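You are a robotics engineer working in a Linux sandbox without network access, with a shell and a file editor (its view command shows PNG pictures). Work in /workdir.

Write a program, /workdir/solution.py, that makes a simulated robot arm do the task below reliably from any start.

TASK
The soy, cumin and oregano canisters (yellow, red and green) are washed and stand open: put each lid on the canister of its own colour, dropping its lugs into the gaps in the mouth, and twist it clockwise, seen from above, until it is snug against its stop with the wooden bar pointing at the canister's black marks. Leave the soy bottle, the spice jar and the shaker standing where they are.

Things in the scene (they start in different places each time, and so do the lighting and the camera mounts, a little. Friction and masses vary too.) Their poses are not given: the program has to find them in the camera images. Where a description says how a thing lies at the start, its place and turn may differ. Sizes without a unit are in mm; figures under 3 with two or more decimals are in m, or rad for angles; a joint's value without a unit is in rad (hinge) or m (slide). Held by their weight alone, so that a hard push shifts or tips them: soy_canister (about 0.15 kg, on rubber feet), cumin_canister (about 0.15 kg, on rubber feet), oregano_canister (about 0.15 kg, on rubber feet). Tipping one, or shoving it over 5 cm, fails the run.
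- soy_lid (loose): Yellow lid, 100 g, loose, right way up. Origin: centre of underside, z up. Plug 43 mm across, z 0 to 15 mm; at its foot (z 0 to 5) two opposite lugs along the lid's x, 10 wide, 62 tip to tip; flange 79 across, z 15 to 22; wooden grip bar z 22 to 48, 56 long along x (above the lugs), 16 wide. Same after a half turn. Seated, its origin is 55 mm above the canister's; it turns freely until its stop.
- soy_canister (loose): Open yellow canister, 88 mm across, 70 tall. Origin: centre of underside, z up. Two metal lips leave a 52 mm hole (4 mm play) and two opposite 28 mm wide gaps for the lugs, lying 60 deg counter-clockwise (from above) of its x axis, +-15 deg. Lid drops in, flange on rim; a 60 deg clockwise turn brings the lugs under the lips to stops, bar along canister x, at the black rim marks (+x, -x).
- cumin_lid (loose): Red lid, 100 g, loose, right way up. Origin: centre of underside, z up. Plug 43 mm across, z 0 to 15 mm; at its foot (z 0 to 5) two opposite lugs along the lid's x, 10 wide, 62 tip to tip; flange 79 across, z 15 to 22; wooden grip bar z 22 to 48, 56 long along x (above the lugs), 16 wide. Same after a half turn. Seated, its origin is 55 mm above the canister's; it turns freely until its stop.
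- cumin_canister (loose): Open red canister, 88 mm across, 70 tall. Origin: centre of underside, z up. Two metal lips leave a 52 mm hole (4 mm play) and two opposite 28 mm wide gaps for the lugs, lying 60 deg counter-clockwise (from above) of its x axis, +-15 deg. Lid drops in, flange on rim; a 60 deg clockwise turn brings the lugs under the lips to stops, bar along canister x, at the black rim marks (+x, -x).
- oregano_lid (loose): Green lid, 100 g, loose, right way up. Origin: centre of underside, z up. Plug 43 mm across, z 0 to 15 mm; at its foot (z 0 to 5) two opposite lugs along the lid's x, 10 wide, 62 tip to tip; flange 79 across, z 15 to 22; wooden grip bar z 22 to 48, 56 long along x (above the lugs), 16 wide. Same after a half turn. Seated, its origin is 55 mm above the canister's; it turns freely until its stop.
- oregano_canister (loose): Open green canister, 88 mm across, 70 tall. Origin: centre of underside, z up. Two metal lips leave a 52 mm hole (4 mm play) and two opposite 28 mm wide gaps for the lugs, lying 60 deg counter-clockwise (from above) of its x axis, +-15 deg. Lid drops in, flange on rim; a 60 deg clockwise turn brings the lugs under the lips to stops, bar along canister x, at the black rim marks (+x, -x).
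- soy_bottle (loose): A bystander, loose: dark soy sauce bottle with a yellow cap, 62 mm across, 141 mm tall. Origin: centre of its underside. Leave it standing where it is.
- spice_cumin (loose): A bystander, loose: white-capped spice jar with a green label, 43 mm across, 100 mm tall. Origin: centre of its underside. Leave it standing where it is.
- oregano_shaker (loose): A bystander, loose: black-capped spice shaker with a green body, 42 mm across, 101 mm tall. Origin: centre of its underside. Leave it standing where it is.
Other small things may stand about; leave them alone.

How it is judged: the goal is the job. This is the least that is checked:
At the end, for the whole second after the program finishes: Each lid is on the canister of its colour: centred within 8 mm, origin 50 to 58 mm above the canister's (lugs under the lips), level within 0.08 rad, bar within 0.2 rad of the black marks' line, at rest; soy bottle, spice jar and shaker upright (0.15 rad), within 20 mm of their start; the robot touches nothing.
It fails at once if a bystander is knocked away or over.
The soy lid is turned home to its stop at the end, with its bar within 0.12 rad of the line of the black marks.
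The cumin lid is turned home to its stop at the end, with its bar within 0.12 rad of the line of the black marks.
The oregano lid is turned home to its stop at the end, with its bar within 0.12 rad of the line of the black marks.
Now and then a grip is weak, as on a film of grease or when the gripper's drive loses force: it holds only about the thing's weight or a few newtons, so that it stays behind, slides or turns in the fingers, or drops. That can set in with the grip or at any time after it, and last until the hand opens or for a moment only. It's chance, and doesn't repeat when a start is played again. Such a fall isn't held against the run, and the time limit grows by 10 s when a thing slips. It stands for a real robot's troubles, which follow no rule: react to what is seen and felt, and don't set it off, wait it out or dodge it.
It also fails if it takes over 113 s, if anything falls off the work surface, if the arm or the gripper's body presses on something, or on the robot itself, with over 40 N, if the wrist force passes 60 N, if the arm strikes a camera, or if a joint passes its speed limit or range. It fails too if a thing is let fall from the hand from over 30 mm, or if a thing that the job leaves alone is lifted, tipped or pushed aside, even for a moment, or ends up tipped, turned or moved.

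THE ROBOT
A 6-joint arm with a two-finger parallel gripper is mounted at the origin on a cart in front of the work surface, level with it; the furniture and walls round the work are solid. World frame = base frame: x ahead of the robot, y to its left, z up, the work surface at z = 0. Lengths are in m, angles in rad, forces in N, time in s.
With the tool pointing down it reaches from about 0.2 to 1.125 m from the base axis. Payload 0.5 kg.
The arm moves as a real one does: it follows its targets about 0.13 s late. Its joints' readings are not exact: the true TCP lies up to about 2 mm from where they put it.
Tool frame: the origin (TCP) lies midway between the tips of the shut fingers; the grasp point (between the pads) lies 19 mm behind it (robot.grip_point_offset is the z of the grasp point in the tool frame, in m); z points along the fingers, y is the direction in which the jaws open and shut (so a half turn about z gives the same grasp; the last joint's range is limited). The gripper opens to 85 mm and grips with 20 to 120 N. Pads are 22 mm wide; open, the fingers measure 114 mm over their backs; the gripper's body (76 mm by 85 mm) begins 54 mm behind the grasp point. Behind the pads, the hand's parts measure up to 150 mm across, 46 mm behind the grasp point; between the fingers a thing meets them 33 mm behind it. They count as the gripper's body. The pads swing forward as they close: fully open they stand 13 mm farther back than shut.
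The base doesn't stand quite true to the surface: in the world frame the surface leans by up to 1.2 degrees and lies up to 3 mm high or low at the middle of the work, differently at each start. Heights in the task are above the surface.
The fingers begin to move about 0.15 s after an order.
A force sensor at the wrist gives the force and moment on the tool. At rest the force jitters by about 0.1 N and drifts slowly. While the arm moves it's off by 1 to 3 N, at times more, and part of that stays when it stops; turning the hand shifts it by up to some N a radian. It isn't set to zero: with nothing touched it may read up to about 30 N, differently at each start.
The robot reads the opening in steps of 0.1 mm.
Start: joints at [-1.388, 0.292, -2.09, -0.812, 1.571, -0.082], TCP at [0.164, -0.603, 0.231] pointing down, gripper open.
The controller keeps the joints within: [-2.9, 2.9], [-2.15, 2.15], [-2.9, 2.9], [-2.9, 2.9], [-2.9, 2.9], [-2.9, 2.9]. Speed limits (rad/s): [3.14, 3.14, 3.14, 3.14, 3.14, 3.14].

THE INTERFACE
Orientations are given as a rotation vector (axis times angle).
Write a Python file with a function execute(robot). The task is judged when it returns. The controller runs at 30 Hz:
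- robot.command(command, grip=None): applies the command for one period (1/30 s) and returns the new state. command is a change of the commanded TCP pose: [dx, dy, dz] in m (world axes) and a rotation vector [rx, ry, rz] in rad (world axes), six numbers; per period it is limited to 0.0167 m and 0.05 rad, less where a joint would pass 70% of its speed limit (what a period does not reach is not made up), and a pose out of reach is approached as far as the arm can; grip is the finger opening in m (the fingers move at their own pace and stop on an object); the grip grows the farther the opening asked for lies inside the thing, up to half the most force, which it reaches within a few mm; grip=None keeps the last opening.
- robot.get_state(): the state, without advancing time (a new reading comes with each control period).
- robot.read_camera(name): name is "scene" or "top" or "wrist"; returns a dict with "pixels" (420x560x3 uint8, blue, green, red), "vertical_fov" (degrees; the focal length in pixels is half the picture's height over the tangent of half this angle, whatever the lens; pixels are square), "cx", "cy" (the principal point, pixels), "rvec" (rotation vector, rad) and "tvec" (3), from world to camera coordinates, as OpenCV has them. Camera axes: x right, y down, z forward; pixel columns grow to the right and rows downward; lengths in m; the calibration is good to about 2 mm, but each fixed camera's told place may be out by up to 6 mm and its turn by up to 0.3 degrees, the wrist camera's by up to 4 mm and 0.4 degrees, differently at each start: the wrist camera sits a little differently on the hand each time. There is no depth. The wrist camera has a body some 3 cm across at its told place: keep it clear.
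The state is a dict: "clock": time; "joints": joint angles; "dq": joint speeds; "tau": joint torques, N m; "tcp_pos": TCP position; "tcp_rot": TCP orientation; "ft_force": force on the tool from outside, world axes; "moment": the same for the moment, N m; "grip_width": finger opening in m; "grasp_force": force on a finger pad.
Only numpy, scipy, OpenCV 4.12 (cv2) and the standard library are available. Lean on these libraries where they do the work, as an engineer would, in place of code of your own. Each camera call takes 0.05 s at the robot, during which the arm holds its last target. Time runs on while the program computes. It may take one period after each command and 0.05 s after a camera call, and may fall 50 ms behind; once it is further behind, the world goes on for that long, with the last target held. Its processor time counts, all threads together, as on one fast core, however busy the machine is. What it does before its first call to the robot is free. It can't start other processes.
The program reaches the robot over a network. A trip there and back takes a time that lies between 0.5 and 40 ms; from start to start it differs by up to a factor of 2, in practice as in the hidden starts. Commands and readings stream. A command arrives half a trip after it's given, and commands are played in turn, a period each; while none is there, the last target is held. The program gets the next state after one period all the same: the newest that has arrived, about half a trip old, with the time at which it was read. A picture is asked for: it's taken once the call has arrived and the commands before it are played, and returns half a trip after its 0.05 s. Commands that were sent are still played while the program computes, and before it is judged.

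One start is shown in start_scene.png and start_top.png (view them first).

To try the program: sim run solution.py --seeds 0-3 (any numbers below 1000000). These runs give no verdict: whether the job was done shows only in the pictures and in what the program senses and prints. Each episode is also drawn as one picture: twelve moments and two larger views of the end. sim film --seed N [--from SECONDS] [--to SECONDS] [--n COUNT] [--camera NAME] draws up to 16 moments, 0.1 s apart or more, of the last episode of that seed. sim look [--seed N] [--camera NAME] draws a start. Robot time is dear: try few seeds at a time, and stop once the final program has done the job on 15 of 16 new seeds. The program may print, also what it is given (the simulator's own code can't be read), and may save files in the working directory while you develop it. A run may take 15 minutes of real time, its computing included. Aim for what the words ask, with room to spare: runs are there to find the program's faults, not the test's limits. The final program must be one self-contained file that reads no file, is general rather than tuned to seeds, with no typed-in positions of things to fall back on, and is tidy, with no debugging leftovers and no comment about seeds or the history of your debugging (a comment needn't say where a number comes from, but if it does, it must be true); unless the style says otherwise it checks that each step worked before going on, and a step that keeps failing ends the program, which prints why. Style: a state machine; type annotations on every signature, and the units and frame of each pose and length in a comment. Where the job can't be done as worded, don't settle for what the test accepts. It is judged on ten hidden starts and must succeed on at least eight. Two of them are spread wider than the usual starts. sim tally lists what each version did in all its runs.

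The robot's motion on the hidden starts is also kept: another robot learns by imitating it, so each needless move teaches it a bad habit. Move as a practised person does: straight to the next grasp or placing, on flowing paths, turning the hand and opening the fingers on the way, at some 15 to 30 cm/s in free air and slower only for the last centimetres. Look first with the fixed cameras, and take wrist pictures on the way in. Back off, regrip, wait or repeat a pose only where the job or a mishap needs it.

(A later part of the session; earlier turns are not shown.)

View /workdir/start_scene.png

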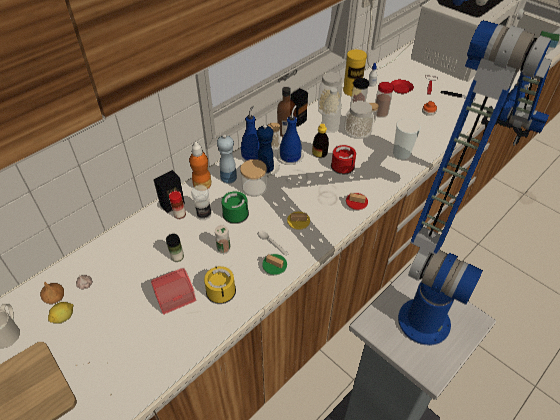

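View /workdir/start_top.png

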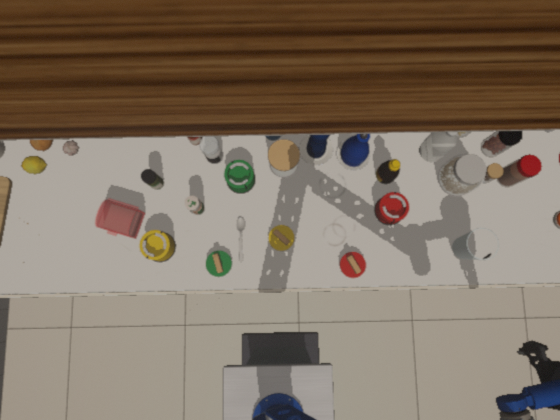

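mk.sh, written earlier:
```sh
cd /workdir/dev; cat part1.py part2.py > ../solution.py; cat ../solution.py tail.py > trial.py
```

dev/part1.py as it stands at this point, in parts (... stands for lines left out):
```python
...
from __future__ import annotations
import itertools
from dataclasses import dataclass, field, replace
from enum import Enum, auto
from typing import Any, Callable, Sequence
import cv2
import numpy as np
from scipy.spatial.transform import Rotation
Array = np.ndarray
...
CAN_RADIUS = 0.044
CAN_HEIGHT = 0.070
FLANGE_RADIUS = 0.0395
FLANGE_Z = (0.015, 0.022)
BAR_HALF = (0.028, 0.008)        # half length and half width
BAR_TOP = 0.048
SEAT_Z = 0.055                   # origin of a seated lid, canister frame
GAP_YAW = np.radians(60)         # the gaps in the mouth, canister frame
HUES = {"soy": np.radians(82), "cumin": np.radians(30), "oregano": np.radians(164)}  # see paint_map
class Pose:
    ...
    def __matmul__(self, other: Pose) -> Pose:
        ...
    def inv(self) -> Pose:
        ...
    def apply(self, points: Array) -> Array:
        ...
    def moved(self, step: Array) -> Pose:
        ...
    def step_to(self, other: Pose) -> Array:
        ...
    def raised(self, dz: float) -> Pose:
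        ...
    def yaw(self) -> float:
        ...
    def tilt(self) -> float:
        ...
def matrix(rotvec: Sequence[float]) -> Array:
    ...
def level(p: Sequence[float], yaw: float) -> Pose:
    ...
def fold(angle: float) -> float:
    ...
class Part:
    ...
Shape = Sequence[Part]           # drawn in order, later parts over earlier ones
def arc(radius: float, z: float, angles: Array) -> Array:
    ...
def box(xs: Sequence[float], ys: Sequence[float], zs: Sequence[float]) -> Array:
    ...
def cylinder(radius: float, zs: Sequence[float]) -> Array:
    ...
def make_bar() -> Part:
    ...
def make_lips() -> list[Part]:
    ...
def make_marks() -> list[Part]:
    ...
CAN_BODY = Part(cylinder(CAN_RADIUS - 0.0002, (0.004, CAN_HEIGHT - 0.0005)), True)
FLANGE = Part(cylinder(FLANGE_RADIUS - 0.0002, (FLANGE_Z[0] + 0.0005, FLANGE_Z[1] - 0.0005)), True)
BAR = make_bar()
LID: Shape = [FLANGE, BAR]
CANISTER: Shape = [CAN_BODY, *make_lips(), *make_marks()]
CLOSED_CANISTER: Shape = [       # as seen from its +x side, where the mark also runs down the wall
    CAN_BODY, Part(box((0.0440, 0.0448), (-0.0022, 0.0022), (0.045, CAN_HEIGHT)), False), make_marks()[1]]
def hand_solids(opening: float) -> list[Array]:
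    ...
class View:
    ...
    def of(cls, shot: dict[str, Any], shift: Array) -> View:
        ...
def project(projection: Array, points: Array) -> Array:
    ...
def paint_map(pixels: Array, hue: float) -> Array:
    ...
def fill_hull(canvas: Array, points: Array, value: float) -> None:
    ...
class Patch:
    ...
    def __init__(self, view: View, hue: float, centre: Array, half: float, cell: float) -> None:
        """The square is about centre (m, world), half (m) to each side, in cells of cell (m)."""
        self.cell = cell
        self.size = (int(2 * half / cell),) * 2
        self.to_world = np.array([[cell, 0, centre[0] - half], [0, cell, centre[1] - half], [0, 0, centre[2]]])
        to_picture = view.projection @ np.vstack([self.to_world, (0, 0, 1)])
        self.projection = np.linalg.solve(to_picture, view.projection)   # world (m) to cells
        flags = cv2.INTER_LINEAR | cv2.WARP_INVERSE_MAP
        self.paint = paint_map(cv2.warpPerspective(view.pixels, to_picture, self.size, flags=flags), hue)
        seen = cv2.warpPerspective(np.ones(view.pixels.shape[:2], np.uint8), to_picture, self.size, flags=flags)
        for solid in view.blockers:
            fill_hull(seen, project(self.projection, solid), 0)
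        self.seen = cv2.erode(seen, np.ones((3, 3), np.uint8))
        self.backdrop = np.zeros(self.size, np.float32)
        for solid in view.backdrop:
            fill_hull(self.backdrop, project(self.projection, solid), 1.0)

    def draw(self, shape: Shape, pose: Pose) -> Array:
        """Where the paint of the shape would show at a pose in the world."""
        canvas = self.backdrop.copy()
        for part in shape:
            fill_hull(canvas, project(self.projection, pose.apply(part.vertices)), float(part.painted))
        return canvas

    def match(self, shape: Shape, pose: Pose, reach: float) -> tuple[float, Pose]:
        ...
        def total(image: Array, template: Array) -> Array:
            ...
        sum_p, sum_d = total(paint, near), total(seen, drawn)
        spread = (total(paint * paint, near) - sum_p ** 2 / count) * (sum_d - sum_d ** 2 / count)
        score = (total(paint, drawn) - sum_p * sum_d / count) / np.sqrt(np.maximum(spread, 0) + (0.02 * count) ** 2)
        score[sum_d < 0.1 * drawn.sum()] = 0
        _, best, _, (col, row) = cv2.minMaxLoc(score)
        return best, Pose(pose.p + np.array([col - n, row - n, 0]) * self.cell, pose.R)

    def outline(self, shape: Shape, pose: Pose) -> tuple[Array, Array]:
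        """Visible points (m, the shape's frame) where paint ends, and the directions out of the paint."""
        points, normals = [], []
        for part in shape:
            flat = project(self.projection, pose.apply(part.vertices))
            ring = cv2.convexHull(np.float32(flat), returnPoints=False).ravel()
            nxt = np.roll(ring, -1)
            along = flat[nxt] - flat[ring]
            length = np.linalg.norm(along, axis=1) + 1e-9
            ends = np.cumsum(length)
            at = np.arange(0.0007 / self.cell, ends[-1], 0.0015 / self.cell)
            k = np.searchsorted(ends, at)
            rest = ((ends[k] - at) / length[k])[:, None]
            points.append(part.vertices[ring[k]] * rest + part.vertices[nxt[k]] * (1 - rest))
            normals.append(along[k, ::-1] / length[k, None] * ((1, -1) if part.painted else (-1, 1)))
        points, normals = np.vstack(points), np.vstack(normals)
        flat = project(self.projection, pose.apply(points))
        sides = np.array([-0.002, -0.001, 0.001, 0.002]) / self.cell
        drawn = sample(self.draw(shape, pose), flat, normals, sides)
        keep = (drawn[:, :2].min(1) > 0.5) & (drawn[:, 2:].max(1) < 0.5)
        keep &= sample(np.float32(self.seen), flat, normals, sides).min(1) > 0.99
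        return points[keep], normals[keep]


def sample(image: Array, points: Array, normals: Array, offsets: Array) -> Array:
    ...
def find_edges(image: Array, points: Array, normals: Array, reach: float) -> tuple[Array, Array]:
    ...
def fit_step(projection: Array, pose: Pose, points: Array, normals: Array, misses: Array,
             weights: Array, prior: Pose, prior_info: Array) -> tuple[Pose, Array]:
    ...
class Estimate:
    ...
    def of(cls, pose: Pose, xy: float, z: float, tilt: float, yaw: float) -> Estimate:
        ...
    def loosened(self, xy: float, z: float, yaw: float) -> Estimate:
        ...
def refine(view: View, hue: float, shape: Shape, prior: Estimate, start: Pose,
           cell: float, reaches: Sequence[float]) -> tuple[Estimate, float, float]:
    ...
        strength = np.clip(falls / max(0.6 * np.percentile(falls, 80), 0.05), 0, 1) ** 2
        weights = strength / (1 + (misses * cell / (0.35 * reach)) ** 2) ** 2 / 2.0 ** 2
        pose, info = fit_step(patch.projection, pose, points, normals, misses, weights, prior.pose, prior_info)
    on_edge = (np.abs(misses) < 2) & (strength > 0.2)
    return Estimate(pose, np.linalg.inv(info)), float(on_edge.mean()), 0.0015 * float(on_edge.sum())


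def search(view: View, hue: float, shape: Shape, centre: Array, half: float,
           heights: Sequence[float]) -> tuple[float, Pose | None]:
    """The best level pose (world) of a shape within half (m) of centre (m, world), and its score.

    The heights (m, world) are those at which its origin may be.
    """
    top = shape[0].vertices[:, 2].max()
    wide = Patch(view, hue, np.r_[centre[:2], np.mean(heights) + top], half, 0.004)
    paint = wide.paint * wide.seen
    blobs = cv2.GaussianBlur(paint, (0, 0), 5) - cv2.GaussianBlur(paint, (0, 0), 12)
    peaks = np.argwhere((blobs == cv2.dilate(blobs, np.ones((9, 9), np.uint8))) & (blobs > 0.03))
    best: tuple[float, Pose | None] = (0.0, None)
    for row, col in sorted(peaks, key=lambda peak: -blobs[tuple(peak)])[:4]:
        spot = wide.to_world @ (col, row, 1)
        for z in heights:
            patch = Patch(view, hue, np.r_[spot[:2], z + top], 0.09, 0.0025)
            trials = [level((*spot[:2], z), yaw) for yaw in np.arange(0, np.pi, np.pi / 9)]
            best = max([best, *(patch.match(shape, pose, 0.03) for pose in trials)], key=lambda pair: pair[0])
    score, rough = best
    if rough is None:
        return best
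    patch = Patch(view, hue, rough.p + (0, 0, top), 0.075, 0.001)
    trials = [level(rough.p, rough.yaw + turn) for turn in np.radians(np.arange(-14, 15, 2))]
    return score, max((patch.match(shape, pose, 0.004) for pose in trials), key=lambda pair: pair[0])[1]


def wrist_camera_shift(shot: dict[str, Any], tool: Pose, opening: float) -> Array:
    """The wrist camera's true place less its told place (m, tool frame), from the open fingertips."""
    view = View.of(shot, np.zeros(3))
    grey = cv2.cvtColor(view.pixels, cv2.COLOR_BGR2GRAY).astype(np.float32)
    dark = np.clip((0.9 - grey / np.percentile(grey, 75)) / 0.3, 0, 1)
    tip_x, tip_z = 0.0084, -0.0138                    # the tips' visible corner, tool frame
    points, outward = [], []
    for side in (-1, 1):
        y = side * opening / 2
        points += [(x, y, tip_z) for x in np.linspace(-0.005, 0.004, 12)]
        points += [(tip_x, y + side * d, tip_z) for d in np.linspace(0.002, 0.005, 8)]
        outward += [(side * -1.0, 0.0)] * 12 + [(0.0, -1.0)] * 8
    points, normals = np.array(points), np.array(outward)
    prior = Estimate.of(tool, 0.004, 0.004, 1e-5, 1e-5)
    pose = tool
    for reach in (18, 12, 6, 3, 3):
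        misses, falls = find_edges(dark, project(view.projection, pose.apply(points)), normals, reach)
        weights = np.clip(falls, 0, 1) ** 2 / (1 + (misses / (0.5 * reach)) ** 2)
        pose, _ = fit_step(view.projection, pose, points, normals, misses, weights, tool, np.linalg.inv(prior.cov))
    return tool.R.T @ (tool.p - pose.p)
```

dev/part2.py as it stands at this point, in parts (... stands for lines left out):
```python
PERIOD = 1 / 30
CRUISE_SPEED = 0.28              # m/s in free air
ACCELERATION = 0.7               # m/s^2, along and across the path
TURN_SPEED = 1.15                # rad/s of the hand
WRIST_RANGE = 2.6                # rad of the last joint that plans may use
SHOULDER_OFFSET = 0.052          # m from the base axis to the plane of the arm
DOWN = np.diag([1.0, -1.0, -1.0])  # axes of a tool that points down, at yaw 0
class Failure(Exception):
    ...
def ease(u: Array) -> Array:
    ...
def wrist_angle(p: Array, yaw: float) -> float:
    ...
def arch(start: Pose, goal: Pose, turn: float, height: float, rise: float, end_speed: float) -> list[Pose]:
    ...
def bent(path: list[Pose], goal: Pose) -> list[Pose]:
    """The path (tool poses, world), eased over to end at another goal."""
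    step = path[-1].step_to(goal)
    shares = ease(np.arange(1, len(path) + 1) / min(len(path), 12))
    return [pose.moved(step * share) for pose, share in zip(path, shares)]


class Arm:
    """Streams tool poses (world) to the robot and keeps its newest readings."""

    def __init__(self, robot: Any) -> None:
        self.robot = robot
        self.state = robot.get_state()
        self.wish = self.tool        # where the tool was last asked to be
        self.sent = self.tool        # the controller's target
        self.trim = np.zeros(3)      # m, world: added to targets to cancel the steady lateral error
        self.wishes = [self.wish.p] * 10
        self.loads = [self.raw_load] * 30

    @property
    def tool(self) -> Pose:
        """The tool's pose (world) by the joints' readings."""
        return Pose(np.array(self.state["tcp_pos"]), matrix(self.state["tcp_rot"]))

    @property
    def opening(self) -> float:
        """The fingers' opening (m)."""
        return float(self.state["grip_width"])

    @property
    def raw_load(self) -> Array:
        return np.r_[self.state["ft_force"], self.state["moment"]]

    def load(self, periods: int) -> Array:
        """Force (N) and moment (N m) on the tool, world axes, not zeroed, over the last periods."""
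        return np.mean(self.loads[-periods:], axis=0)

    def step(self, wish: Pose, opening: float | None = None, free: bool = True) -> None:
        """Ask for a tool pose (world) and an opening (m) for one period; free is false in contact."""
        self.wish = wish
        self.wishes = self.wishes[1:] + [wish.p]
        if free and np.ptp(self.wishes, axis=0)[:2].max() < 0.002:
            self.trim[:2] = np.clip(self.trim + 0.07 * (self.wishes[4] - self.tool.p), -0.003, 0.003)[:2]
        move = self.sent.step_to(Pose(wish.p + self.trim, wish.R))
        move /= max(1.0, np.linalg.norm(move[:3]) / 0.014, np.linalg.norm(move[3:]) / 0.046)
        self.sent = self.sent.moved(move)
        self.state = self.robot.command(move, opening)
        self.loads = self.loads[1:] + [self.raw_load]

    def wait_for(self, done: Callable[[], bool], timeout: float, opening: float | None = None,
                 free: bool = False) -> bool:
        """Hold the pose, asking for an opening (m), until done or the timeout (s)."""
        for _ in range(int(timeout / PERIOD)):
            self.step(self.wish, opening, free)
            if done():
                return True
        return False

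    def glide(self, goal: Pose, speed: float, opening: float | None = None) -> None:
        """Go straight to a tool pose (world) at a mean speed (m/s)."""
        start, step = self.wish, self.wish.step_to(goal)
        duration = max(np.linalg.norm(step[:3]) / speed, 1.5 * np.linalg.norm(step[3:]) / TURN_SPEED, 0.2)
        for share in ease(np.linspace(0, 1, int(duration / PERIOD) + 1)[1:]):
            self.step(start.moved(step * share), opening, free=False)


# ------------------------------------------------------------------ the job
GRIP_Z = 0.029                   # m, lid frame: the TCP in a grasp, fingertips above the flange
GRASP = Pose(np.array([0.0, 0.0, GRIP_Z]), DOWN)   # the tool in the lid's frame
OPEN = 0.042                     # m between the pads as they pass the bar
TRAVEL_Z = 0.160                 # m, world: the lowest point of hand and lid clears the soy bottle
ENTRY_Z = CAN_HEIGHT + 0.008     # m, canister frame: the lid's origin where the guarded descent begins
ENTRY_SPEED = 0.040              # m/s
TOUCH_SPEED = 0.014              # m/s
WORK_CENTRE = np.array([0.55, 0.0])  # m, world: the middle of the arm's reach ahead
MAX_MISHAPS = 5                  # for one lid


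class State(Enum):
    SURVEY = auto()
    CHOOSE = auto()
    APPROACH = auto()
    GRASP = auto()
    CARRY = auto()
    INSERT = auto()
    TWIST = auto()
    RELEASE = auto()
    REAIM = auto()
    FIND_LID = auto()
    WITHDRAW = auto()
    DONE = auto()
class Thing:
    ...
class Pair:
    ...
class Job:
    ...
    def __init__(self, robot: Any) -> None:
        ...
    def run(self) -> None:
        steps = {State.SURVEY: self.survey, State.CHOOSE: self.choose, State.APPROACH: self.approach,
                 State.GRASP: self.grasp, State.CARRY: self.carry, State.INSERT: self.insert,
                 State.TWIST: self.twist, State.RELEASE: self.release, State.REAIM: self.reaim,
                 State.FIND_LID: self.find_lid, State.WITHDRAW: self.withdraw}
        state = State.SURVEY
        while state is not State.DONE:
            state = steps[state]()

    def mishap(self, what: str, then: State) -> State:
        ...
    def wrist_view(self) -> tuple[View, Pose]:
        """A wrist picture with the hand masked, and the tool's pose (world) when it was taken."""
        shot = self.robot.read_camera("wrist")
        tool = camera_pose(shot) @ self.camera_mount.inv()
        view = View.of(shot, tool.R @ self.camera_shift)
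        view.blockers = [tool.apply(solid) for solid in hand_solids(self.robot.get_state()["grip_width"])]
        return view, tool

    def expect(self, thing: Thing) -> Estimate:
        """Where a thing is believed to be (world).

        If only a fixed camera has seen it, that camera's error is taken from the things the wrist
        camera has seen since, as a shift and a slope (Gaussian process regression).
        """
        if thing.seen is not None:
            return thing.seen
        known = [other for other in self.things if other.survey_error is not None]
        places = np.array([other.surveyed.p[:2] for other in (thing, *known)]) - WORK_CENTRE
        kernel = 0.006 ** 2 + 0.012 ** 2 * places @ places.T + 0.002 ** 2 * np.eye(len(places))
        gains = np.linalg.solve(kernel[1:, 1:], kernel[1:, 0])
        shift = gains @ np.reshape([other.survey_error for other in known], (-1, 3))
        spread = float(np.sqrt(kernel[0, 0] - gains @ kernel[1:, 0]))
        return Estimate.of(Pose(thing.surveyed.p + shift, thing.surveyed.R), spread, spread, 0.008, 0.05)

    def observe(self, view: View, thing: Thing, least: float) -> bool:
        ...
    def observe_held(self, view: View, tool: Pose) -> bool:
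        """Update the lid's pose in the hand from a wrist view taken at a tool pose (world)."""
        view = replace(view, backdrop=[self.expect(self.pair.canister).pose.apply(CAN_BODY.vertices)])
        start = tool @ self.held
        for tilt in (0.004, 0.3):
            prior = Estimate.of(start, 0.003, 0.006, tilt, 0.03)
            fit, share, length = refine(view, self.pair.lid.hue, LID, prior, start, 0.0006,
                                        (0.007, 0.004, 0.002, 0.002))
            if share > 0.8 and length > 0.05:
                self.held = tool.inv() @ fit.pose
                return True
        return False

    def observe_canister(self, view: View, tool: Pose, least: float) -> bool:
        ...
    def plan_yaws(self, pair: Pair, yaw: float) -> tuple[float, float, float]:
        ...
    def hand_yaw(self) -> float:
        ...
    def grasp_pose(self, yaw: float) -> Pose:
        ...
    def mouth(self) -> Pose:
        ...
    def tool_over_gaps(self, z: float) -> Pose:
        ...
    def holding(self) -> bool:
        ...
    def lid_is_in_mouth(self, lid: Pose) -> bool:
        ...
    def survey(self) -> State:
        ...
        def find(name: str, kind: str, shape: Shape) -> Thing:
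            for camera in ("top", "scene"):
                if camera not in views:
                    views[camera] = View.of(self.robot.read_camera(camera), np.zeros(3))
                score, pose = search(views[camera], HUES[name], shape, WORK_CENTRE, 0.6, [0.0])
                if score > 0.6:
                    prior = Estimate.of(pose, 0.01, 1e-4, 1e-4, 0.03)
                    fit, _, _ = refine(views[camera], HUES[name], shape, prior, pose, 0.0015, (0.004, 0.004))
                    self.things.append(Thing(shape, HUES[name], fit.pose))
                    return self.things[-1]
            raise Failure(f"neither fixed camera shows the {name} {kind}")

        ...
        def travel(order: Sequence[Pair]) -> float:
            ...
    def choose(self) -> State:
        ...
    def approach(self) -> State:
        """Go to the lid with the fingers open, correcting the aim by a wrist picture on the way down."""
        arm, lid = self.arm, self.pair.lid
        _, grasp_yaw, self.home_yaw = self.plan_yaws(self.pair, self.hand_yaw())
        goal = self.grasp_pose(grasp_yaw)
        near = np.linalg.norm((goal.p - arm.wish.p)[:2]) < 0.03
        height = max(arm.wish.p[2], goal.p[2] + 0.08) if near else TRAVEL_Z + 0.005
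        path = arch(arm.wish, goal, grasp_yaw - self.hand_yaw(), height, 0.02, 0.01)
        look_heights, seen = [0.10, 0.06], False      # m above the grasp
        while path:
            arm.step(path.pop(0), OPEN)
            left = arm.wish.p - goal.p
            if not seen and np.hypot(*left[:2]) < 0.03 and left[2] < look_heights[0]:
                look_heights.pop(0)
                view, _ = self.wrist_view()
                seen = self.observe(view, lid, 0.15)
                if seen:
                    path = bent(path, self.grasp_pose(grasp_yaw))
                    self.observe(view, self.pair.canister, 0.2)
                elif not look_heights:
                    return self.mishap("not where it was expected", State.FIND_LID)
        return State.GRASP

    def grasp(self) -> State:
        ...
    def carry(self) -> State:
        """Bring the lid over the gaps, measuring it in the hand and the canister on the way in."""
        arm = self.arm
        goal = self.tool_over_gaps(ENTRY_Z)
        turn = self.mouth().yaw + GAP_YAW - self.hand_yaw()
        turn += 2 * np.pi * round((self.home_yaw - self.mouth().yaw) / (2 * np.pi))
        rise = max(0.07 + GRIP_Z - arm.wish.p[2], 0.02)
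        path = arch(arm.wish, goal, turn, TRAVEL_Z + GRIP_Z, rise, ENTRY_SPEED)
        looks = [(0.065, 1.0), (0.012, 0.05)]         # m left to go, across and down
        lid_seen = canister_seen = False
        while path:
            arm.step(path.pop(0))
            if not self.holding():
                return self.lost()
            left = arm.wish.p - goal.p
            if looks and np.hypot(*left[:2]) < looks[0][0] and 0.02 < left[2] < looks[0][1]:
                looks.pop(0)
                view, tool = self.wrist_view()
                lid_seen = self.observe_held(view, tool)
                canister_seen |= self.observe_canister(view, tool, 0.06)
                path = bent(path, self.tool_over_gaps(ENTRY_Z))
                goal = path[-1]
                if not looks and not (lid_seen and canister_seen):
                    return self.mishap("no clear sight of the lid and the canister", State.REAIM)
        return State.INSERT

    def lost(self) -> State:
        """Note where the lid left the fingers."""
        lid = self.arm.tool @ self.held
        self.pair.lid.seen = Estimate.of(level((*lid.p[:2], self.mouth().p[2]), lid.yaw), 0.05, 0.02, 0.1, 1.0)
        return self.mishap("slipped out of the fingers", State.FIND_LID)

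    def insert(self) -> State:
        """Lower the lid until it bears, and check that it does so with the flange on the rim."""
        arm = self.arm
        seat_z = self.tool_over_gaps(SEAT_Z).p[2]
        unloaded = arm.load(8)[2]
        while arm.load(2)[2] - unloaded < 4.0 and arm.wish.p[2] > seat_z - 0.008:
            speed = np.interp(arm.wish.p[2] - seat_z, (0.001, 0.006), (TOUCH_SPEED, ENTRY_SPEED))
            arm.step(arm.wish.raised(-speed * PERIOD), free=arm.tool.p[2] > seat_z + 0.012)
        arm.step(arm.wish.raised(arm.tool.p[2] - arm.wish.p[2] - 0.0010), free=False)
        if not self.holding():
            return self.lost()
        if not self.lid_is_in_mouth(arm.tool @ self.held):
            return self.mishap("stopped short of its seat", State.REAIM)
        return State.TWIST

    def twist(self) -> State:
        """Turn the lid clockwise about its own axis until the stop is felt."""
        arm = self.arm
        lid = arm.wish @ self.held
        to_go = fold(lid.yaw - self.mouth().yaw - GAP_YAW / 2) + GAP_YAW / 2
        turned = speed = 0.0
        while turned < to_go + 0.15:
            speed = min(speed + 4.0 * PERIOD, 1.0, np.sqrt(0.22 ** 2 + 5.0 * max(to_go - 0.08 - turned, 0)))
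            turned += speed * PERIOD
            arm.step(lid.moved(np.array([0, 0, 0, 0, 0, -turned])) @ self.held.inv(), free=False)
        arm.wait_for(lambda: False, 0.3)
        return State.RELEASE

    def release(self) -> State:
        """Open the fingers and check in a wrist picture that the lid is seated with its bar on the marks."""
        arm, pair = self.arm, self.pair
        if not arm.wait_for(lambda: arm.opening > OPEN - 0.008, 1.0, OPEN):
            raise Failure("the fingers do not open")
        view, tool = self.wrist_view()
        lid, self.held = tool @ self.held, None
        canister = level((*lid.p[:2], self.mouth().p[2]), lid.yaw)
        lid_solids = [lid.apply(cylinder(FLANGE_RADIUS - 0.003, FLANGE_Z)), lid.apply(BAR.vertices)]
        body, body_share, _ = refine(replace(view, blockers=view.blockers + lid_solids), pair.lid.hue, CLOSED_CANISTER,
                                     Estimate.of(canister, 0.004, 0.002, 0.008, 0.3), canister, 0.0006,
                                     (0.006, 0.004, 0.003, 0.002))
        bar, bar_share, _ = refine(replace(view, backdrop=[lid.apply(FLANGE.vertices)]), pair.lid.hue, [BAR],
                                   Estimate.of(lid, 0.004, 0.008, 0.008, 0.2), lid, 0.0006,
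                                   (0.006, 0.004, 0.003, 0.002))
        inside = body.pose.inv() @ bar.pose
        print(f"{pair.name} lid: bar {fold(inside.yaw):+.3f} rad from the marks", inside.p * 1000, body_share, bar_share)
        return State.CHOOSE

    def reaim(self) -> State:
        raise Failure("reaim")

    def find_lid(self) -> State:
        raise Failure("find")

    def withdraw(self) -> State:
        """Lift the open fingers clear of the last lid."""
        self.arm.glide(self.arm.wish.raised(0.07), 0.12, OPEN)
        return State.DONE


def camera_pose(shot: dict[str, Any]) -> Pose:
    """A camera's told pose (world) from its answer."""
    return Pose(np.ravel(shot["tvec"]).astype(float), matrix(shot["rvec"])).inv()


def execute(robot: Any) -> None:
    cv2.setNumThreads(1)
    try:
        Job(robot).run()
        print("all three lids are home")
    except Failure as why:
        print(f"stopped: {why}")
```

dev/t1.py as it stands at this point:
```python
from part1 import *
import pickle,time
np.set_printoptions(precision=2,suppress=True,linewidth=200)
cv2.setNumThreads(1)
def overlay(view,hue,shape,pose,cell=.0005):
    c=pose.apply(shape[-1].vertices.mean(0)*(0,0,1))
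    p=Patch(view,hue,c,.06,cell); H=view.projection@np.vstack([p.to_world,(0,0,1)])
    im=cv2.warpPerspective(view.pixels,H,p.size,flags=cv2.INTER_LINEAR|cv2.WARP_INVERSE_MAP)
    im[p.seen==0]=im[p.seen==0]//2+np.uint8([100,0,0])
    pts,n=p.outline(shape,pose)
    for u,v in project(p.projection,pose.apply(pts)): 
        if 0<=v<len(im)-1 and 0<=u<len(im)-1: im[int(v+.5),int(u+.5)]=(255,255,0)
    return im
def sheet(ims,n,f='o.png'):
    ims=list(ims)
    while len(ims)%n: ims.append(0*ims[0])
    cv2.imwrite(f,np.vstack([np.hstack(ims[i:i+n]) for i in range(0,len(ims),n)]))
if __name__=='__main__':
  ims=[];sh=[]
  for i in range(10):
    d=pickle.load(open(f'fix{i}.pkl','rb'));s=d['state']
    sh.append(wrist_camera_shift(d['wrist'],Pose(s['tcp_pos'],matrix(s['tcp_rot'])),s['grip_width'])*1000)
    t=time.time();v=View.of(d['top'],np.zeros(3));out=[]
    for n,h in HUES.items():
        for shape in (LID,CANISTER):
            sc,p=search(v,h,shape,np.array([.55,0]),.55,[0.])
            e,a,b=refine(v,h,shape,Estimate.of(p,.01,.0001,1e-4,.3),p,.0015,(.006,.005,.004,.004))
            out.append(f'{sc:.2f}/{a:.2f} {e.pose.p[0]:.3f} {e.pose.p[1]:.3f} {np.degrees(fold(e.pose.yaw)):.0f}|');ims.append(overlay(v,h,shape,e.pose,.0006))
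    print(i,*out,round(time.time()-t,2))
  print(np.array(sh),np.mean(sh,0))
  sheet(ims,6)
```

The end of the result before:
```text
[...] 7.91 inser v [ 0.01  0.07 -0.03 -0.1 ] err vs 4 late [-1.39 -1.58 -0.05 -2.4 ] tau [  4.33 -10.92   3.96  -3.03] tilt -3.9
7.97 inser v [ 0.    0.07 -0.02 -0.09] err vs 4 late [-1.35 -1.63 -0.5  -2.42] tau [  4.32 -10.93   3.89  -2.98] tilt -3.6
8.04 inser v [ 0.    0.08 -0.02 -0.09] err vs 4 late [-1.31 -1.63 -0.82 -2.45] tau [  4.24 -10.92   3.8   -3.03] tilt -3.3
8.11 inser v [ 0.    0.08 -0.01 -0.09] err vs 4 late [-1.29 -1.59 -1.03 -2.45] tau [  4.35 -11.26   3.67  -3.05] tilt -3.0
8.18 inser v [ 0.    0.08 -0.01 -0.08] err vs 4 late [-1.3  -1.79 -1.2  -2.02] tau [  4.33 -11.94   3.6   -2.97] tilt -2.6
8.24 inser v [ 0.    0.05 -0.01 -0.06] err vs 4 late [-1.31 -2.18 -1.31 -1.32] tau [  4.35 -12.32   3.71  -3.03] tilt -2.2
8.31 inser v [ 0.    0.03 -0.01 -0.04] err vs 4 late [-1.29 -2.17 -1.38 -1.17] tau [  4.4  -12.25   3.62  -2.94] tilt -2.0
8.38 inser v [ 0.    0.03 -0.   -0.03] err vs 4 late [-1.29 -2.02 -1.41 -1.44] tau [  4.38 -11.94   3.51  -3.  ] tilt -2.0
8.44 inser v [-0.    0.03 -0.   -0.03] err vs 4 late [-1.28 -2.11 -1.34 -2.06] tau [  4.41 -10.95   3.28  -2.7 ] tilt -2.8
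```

```bash
cd /workdir/dev; cat > ed.py <<'E'
class Ed:
    def __init__(s,f): s.f=f; s.s=open(f).read()
    def rep(s,a,b):
        assert s.s.count(a)==1,(s.s.count(a),a)
        s.s=s.s.replace(a,b)
    def between(s,a,b,new):
        i=s.s.index(a); j=s.s.index(b,i); s.s=s.s[:i]+new+s.s[j:]
    def save(s): open(s.f,'w').write(s.s)
E
python3 - <<'E'
from ed import Ed
e=Ed('part1.py')
e.between('    def draw(self','    def outline(','''    def draw(self, shape: Shape, pose: Pose, canvas: Array) -> Array:
        """A copy of the canvas with the shape drawn at a pose (world): 1 for paint, 0 for other parts."""
        canvas = canvas.copy()
        for part in shape:
            fill_hull(canvas, project(self.projection, pose.apply(part.vertices)), float(part.painted))
        return canvas

    def match(self, shape: Shape, pose: Pose, reach: float) -> tuple[float, Pose]:
        """The best correlation within reach (m) of a pose (world), and the shifted pose that has it."""
        n = int(reach / self.cell)
        drawn = self.draw(shape, pose, np.full(self.size, -1, np.float32))[n:-n, n:-n]
        painted, body = np.float32(drawn > 0), np.float32(drawn >= 0)
        border = cv2.dilate(body, np.ones((3, 3), np.uint8), iterations=int(0.008 / self.cell)) - body

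        def total(image: Array, template: Array) -> Array:
            return cv2.matchTemplate(image * self.seen, template, cv2.TM_CCORR)

        def overall(image: Array) -> Array:
            return total(image, body) + total(image * (1 - self.backdrop), border)

        ones = np.ones_like(self.paint)
        count, sum_paint, sum_drawn = overall(ones) + 1, overall(self.paint), total(ones, painted)
        spread = (overall(self.paint ** 2) - sum_paint ** 2 / count) * (sum_drawn - sum_drawn ** 2 / count)
        score = total(self.paint, painted) - sum_paint * sum_drawn / count
        score /= np.sqrt(np.maximum(spread, 0) + (0.02 * count) ** 2)
        score[sum_drawn < 0.1 * painted.sum()] = 0
        _, best, _, (col, row) = cv2.minMaxLoc(score)
        return best, Pose(pose.p + np.array([col - n, row - n, 0]) * self.cell, pose.R)

''')
e.rep("sample(self.draw(shape, pose), flat","sample(self.draw(shape, pose, self.backdrop), flat")
e.rep("self.seen = cv2.erode(seen, np.ones((3, 3), np.uint8))","self.seen = np.float32(cv2.erode(seen, np.ones((3, 3), np.uint8)))")
e.rep("np.float32(self.seen), flat","self.seen, flat")
e.rep("        points, normals = np.vstack(points), np.vstack(normals)\n","        points, normals = np.vstack(points), np.vstack(normals)\n")
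e.between('def search(','def wrist_camera_shift','''def search(view: View, hue: float, shape: Shape, centre: Array, half: float,
           heights: Sequence[float]) -> list[tuple[float, Pose]]:
    """Level poses (world) of a shape within half (m) of centre (m, world), with scores, best first.

    The heights (m, world) are those at which its origin may be.
    """
    top = shape[0].vertices[:, 2].max()
    found = []
    for z in heights:
        wide = Patch(view, hue, np.r_[centre[:2], z + top], half, 0.004)
        paint = wide.paint * wide.seen
        blobs = cv2.GaussianBlur(paint, (0, 0), 5) - cv2.GaussianBlur(paint, (0, 0), 12)
        peaks = np.argwhere((blobs == cv2.dilate(blobs, np.ones((9, 9), np.uint8))) & (blobs > 0.03))
        for row, col in sorted(peaks, key=lambda peak: -blobs[tuple(peak)])[:5]:
            spot = wide.to_world @ (col, row, 1)
            patch = Patch(view, hue, spot, 0.09, 0.003)
            trials = [level((*spot[:2], z), yaw) for yaw in np.arange(0, np.pi, np.pi / 9)]
            found.append(max((patch.match(shape, pose, 0.033) for pose in trials), key=lambda hit: hit[0]))
    return sorted(found, key=lambda hit: -hit[0])


def sharpen(view: View, hue: float, shape: Shape, rough: Pose) -> Pose:
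    """A pose (world) from `search`, matched again in finer steps of place and yaw."""
    patch = Patch(view, hue, rough.p + (0, 0, shape[0].vertices[:, 2].max()), 0.072, 0.0012)
    trials = [level(rough.p, rough.yaw + turn) for turn in np.radians(np.arange(-15, 16, 2.5))]
    return max((patch.match(shape, pose, 0.005) for pose in trials), key=lambda hit: hit[0])[1]


''')
e.save()

e=Ed('part2.py')
e.rep("DOWN = np","LAG = 0.105                      # s: time constant with which the arm follows its target\nDOWN = np")
e.between("        self.trim = np","    @property",'''        self.lagged = self.tool.p    # m, world: where an arm with lag but no friction would be
        self.trim = np.zeros(3)      # m, world: added to targets to cancel the arm's error from that
        self.loads = [self.raw_load] * 30

''')
e.between("        self.wish = wish\n","    def wait_for",'''        self.wish = wish
        move = self.sent.step_to(Pose(wish.p + self.trim, wish.R))
        move /= max(1.0, np.linalg.norm(move[:3]) / 0.014, np.linalg.norm(move[3:]) / 0.046)
        before, self.state = self.state["clock"], self.robot.command(move, opening)
        self.lagged = self.sent.p + (self.lagged - self.sent.p) * np.exp((before - self.state["clock"]) / LAG)
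        self.sent = self.sent.moved(move)
        self.loads = self.loads[1:] + [self.raw_load]
        if free:
            self.trim += 0.35 * (np.clip(self.lagged - self.tool.p, -0.007, 0.007) - self.trim)

    def bumped(self) -> bool:
        """Whether the upward force has just jumped by more than motion explains."""
        return bool(self.load(2)[2] - np.median([load[2] for load in self.loads[-12:]]) > 9.0)

''')
e.between("    def wait_for","# ------------------------------------------------------------------ the job",'''    def wait_for(self, done: Callable[[], bool], timeout: float, opening: float | None = None) -> bool:
        """Hold the pose, asking for an opening (m), until done or the timeout (s)."""
        for _ in range(int(timeout / PERIOD)):
            self.step(self.wish, opening, free=False)
            if done():
                return True
        return False

    def glide(self, goal: Pose, speed: float, opening: float | None = None) -> None:
        """Go straight to a tool pose (world) at a mean speed (m/s)."""
        start, step = self.wish, self.wish.step_to(goal)
        duration = max(np.linalg.norm(step[:3]) / speed, 1.5 * np.linalg.norm(step[3:]) / TURN_SPEED, 0.2)
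        for share in ease(np.linspace(0, 1, int(duration / PERIOD) + 1)[1:]):
            self.step(start.moved(step * share), opening)

    def lower(self, contact_z: float, speed: float, aim_z: float = -np.inf) -> None:
        """Go straight down from a speed (m/s) until the load bears, which is expected at contact_z.

        The tool passes aim_z only when it is on its line.  Both heights are the TCP's (m, world).
        """
        unloaded = self.load(8)[2]
        for _ in range(int(5 / PERIOD)):
            height = self.wish.p[2] - contact_z
            if self.load(2)[2] - unloaded > 3.5 or height < -0.013:
                break
            pace = np.interp(height, (0.0, 0.005), (TOUCH_SPEED, speed))
            if self.tool.p[2] > aim_z > self.wish.p[2] - 0.004:
                pace *= np.interp(np.hypot(*(self.tool.p - self.wish.p)[:2]), (0.0012, 0.0025), (1.0, 0.0))
            self.step(self.wish.raised(-pace * PERIOD), free=self.tool.p[2] > contact_z + 0.005)
        self.wish = self.wish.raised(self.tool.p[2] - self.wish.p[2] + 0.0005)   # takes the pressure off


''')
e.rep("    REAIM = auto()\n","    REAIM = auto()\n    SET_DOWN = auto()\n")
e.rep("State.FIND_LID: self.find_lid, State","State.SET_DOWN: self.set_down, State.FIND_LID: self.find_lid,\n                 State")
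e.between("                score, pose = search(","            raise Failure(f\"neither",'''                view = views[camera]
                hits = search(view, HUES[name], shape, WORK_CENTRE, 0.6, [0.0])
                if hits and hits[0][0] > 0.6:
                    pose = sharpen(view, HUES[name], shape, hits[0][1])
                    fit, _, _ = refine(view, HUES[name], shape, Estimate.of(pose, 0.01, 1e-4, 1e-4, 0.03), pose,
                                       0.0015, (0.004, 0.004))
                    self.things.append(Thing(shape, HUES[name], fit.pose))
                    return self.things[-1]
''')
e.rep('''            left = arm.wish.p - goal.p
            if not seen and''','''            left = arm.wish.p - goal.p
            if seen and arm.bumped():
                arm.glide(arm.wish.raised(0.05), 0.1)
                return self.mishap("the fingers met something on the way down", State.FIND_LID)
            if not seen and''')
e.rep('''                seen = self.observe(view, lid, 0.15)
''','''                seen = self.observe(self.with_backdrop(view), lid, 0.10)
''')
e.rep('''        view = replace(view, backdrop=[self.expect(self.pair.canister).pose.apply(CAN_BODY.vertices)])
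        start = tool @ self.held
''','''        view, start = self.with_backdrop(view), tool @ self.held
''')
e.rep('''    def expect(self''','''    def with_backdrop(self, view: View) -> View:
        """The view made ready for seeking the lid, which may show against its own canister."""
        return replace(view, backdrop=[self.expect(self.pair.canister).pose.apply(CAN_BODY.vertices)])

    def expect(self''')
e.between("    def insert(","    def withdraw(",'''    def insert(self) -> State:
        """Lower the lid until it bears, and check that it does so with the flange on the rim."""
        self.arm.lower(self.tool_over_gaps(SEAT_Z).p[2], ENTRY_SPEED, self.tool_over_gaps(CAN_HEIGHT - 0.001).p[2])
        if not self.holding():
            return self.lost()
        if not self.lid_is_in_mouth(self.arm.tool @ self.held):
            return self.mishap("stopped short of its seat", State.REAIM)
        return State.TWIST

    def twist(self) -> State:
        """Turn the lid clockwise about its own axis until its lugs carry the canister along a little.

        The lid is not pressed down: the friction of the flange could spin the light canister.
        """
        arm = self.arm
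        lid = arm.wish @ self.held
        angle = fold(lid.yaw - self.mouth().yaw - GAP_YAW / 2) + GAP_YAW / 2 + OVERTURN
        unloaded = arm.load(4)[5]
        for share in ease(np.linspace(0, 1, int(max(1.5 * abs(angle) / TURN_SPEED, 0.5) / PERIOD) + 1)[1:]):
            arm.step(lid.moved(np.array([0, 0, 0, 0, 0, -angle * share])) @ self.held.inv(), free=False)
            if arm.load(2)[5] - unloaded > 0.4:       # N m: the lid will go no further
                break
        return State.RELEASE

    def release(self) -> State:
        """Open the fingers and check in a wrist picture that the lid is seated with its bar on the marks."""
        arm, pair = self.arm, self.pair
        if not arm.wait_for(lambda: arm.opening > OPEN - 0.012, 1.0, OPEN):
            raise Failure("the fingers do not open")
        view, tool = self.wrist_view()
        lid, self.held = tool @ self.held, None
        lid = level((*lid.p[:2], self.mouth().p[2] + SEAT_Z), lid.yaw)
        reaches = (0.007, 0.004, 0.003, 0.002)
        bar, bar_share, _ = refine(replace(view, backdrop=[lid.apply(FLANGE.vertices)]), pair.lid.hue, [BAR],
                                   Estimate.of(lid, 0.004, 0.008, 0.008, 0.2), lid, 0.0006, reaches)
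        cover = [lid.apply(cylinder(FLANGE_RADIUS - 0.003, FLANGE_Z)), lid.apply(BAR.vertices)]
        canister = lid.raised(-SEAT_Z)
        body, body_share, _ = refine(replace(view, blockers=view.blockers + cover), pair.lid.hue, CLOSED_CANISTER,
                                     Estimate.of(canister, 0.004, 0.002, 0.008, 0.3), canister, 0.0006, reaches)
        inside = body.pose.inv() @ bar.pose
        print(f"{pair.name} lid: bar {fold(inside.yaw):+.3f} rad from the marks", inside.p * 1000, body_share, bar_share, 'drag', fold(body.pose.yaw-self.mouth().yaw))
        pair.lid.seen = bar
        return State.CHOOSE

    def reaim(self) -> State:
        """Back off to where the wrist camera sees both the held lid and the whole canister."""
        arm = self.arm
        goal = self.tool_over_gaps(TRAVEL_Z) @ level((-0.075, 0, 0), 0.0)
        for pose in arch(arm.wish, goal, 0.0, goal.p[2], 0.03, 0.01):
            arm.step(pose)
            if not self.holding():
                return self.lost()
        view, tool = self.wrist_view()
        if not self.observe_held(view, tool):
            return self.mishap("does not lie in the hand as it should", State.SET_DOWN)
        canister = self.pair.canister
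        canister.seen, canister.moved = self.expect(canister).loosened(0.01, 0.003, 0.1), True
        if not self.observe_canister(view, tool, 0.25):
            hits = search(view, canister.hue, CANISTER, canister.seen.pose.p, 0.12, [canister.seen.pose.p[2]])
            if hits:
                canister.seen = replace(canister.seen, pose=sharpen(view, canister.hue, CANISTER, hits[0][1]))
            if not self.observe_canister(view, tool, 0.25):
                raise Failure(f"the wrist camera cannot make out the {self.pair.name} canister")
        return State.CARRY

    def set_down(self) -> State:
        """Put the lid back where it first lay and let go, to take it afresh."""
        arm, lid = self.arm, self.pair.lid
        spot = lid.surveyed.p + (0.0 if lid.survey_error is None else lid.survey_error)
        resting = level(spot, arm.wish.yaw) @ GRASP
        near = np.linalg.norm((resting.p - arm.wish.p)[:2]) < 0.015
        goal = resting.raised(min(0.03, max(arm.wish.p[2] - resting.p[2] - 0.005, 0.0)) if near else 0.03)
        for pose in arch(arm.wish, goal, 0.0, 0.0 if near else TRAVEL_Z + GRIP_Z, 0.03, ENTRY_SPEED):
            arm.step(pose)
            if not self.holding():
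                return self.lost()
        arm.lower(resting.p[2], ENTRY_SPEED)
        lid.seen = Estimate.of(resting @ GRASP.inv(), 0.01, 0.005, 0.01, 0.1)
        return State.FIND_LID

    def find_lid(self) -> State:
        """Seek a lid that is not where it should be: from here, from above it, then with the arm drawn back."""
        arm = self.arm
        self.held, self.pair.lid.moved = None, True
        since = arm.state["clock"]
        arm.wait_for(lambda: arm.opening > OPEN - 0.003 and arm.state["clock"] > since + 0.6, 1.0, OPEN)
        if self.spot_lid():
            return State.APPROACH
        for draw_back in (False, True):
            if draw_back:
                self.hover_over(np.array([0.30, arm.wish.p[1]]))
            self.hover_over(self.guess_lid() - 0.03 * arm.wish.R[:2, 0])
            if self.spot_lid():
                return State.APPROACH
        raise Failure(f"the {self.pair.name} lid is nowhere to be seen with its bar up")

    def hover_over(self, place: Array) -> None:
        """Take the empty hand to the lookout height over a place (m, world x and y)."""
        goal = level((*place, LOOKOUT_Z), self.arm.wish.yaw) @ Pose(np.zeros(3), DOWN)
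        for pose in arch(self.arm.wish, goal, 0.0, LOOKOUT_Z, max(0.11 - self.arm.wish.p[2], 0.0), 0.01):
            self.arm.step(pose, OPEN)

    def guess_lid(self) -> Array:
        """The lid's place (m, world x and y) by a fixed camera, or else the last one known."""
        lid = self.pair.lid
        canister = self.mouth().apply(CAN_BODY.vertices)
        for camera in ("top", "scene"):
            view = replace(View.of(self.robot.read_camera(camera), np.zeros(3)), blockers=[canister])
            hits = search(view, lid.hue, LID, self.expect(lid).pose.p, 0.35, [0.0])
            if hits and hits[0][0] > 0.68:
                return hits[0][1].p[:2]
        return self.expect(lid).pose.p[:2]

    def spot_lid(self) -> bool:
        """Search a wrist picture for the lid, on the counter or on top of something, level or leaning."""
        lid = self.pair.lid
        view, tool = self.wrist_view()
        view = self.with_backdrop(view)
        heights = self.mouth().p[2] + np.array([0.0, 0.025, SEAT_Z, CAN_HEIGHT + 0.005])
        hits = [pose for score, pose in search(view, lid.hue, LID, tool.p, 0.25, heights)[:4] if score > 0.5]
        best = (0.0, None)
        for pose, tilt in itertools.product(hits, (0.015, 0.4)):
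            fit, share, length = refine(view, lid.hue, LID, Estimate.of(pose, 0.02, 0.03, tilt, 0.3), pose, 0.0006,
                                        (0.009, 0.007, 0.005, 0.004, 0.003, 0.002, 0.002))
            merit = share - 0.1 * tilt
            if share > 0.85 and length > 0.13 and fit.pose.tilt < 0.7 and merit > best[0]:
                best = (merit, fit)
        if best[1] is not None:
            lid.seen = best[1]
        return best[1] is not None

''')
e.rep("WORK_CENTRE =","OVERTURN = 0.06                  # rad turned past the marks, so that the lugs are sure to meet the stops\nLOOKOUT_Z = 0.22                 # m, world: the TCP when seeking a lost lid\nWORK_CENTRE =")
e.save()
E
sed -i 's/sc,p=search(v,h,shape,np.array(\[.55,0\]),.55,\[0.\])/sc,p=search(v,h,shape,np.array([.55,0]),.6,[0.])[0];p=sharpen(v,h,shape,p)/' t1.py; python3 t1.py | head -10; sh mk.sh; cd ..; sim run dev/trial.py --seeds 0-1
```

```text
0 0.77/1.00 0.423 0.146 9| 0.79/0.95 0.617 -0.200 -27| 0.82/0.85 0.415 -0.119 -36| 0.81/0.86 0.551 0.322 -29| 0.80/0.92 0.534 -0.099 37| 0.80/0.86 0.638 -0.023 -7| 1.65
1 0.73/0.99 0.503 -0.046 86| 0.80/0.94 0.662 0.059 26| 0.76/0.84 0.522 0.294 -13| 0.81/0.90 0.517 -0.195 1| 0.81/0.79 0.531 -0.314 5| 0.76/0.87 0.654 0.187 -15| 1.38
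2 0.73/0.97 0.487 0.251 -26| 0.79/0.97 0.670 0.119 5| 0.78/0.82 0.475 -0.241 79| 0.79/0.79 0.515 -0.115 -0| 0.78/0.97 0.482 0.008 -6| 0.75/0.84 0.617 -0.020 -12| 1.36
3 0.76/0.97 0.512 -0.010 1| 0.80/0.94 0.699 0.098 -25| 0.79/0.95 0.472 -0.198 1| 0.80/0.71 0.646 -0.106 -18| 0.81/0.87 0.500 0.233 52| 0.79/0.92 0.663 0.238 -20| 1.4
4 0.67/0.80 0.556 0.286 88| 0.79/0.96 0.598 -0.033 -25| 0.80/0.86 0.510 -0.166 -61| 0.81/0.85 0.650 -0.175 -3| 0.80/0.99 0.432 -0.072 -6| 0.77/0.94 0.632 0.192 6| 1.62
5 0.65/0.96 0.443 -0.030 -76| 0.78/0.96 0.508 -0.184 -12| 0.76/0.78 0.563 -0.291 -14| 0.78/0.84 0.620 0.179 -18| 0.82/0.80 0.534 0.294 55| 0.77/0.75 0.632 0.054 -26| 1.63
6 0.69/0.96 0.453 0.189 -15| 0.72/0.94 0.622 0.308 -6| 0.85/1.00 0.444 -0.014 -42| 0.77/0.98 0.593 -0.333 20| 0.85/0.97 0.531 -0.111 -42| 0.71/0.93 0.678 -0.142 -4| 1.63
7 0.68/1.00 0.461 -0.110 -5| 0.81/0.95 0.645 0.288 -16| 0.75/0.87 0.453 -0.309 70| 0.77/0.94 0.546 -0.016 -11| 0.84/1.00 0.529 0.267 -21| 0.76/0.94 0.598 -0.296 30| 1.6
8 0.69/0.95 0.462 0.206 58| 0.81/0.95 0.577 0.255 17| 0.78/0.96 0.485 -0.067 85| 0.80/0.90 0.620 -0.101 -12| 0.83/0.84 0.488 -0.238 17| 0.75/0.91 0.603 -0.295 8| 1.58
9 0.71/0.99 0.484 0.176 -63| 0.82/0.96 0.471 -0.078 14| 0.80/0.92 0.484 -0.200 -83| 0.80/0.92 0.574 0.274 -23| 0.80/0.98 0.443 0.055 -74| 0.79/0.90 0.640 -0.258 15| 1.46
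seed 0: ran (27.97 s, 0.69 s of it while the program computed)
  peaks (forces smoothed over 0.04 s; joint_speed as a share of its limit): {'wrist_N': 7.57, 'joint_speed': 0.41}
  printed:
      [0.00] survey -> CHOOSE [ 1.91 -1.88  0.51] 
      [0.80] choose -> APPROACH  
      [0.80] approach -> GRASP  
      [4.28] grasp -> CARRY  
      [4.65] carry -> INSERT  
      [7.83] insert -> TWIST  seat err [0.26 0.86 0.97]
      [8.69] twist -> RELEASE  
    cumin lid: bar -0.002 rad from the marks [ 1.05 -0.17 58.12] 0.9745762711864406 1.0 drag -0.04480485725663019
      [10.12] release -> CHOOSE  
      [10.45] choose -> APPROACH  
      [10.45] approach -> GRASP  
      [12.73] grasp -> CARRY  
      [13.10] carry -> INSERT  
      [16.04] insert -> TWIST  seat err [ 0.11  0.08 -0.22]
      [16.91] twist -> RELEASE  
    soy lid: bar +0.056 rad from the marks [ 1.24 -2.42 56.17] 0.9666666666666667 1.0 drag -0.0944196598820286
      [18.34] release -> CHOOSE  
      [18.66] choose -> APPROACH  
      [18.66] approach -> GRASP  
      [20.95] grasp -> CARRY  
      [21.32] carry -> INSERT  
      [23.32] insert -> TWIST  seat err [ 2.12  0.03 -0.78]
      [24.36] twist -> RELEASE  
    oregano lid: bar +0.045 rad from the marks [ 1.68  0.57 57.32] 0.975 1.0 drag -0.029914188097821315
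      [25.79] release -> CHOOSE  
      [26.11] choose -> WITHDRAW  
      [26.11] withdraw -> DONE  
    all three lids are home
    saved /workdir/dev/runs/922040437.pkl
seed 1: ran (39.65 s, 1.93 s of it while the program computed)
  peaks (forces smoothed over 0.04 s; joint_speed as a share of its limit): {'wrist_N': 11.1, 'joint_speed': 0.45}
  printed:
      [0.00] survey -> CHOOSE [1.29 2.04 0.03] 
      [0.98] choose -> APPROACH  
      [0.98] approach -> GRASP  
      [4.20] grasp -> CARRY  
      [4.57] carry -> INSERT  
      [7.94] insert -> TWIST  seat err [2.83 1.43 1.51]
      [8.94] twist -> RELEASE  
    oregano lid: bar -0.012 rad from the marks [ 2.4   0.14 57.71] 0.944 1.0 drag -0.0432290714537269
      [10.38] release -> CHOOSE  
      [10.70] choose -> APPROACH  
      [10.70] approach -> GRASP  
      [12.88] grasp -> CARRY  
    cumin lid: no clear sight of the lid and the canister
      [13.25] carry -> REAIM  
      [15.99] reaim -> CARRY  
      [17.31] carry -> INSERT  
      [18.68] insert -> TWIST  seat err [-0.43  0.23  1.56]
      [19.38] twist -> RELEASE  
    cumin lid: bar +0.009 rad from the marks [ 1.16 -0.72 55.78] 0.9576271186440678 1.0 drag -0.06430224417502073
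      [20.82] release -> CHOOSE  
      [21.14] choose -> APPROACH  
      [21.14] approach -> GRASP  
      [23.76] grasp -> CARRY  
    soy lid: slipped out of the fingers
      [24.12] carry -> FIND_LID  
      [24.56] find_lid -> APPROACH  
      [30.97] approach -> GRASP  
      [32.69] grasp -> CARRY  
      [33.06] carry -> INSERT  
      [35.27] insert -> TWIST  seat err [-0.4   0.32  0.69]
      [36.03] twist -> RELEASE  
    soy lid: bar -0.014 rad from the marks [-1.11 -0.3  54.31] 0.9915966386554622 1.0 drag -0.03378024373417299
      [37.47] release -> CHOOSE  
      [37.78] choose -> WITHDRAW  
      [37.78] withdraw -> DONE  
    all three lids are home
    saved /workdir/dev/runs/922043922.pkl
seed 0 drawn, picture: /workdir/pics/film_14_0.png
seed 1 drawn, picture: /workdir/pics/film_14_1.png
2 run
```

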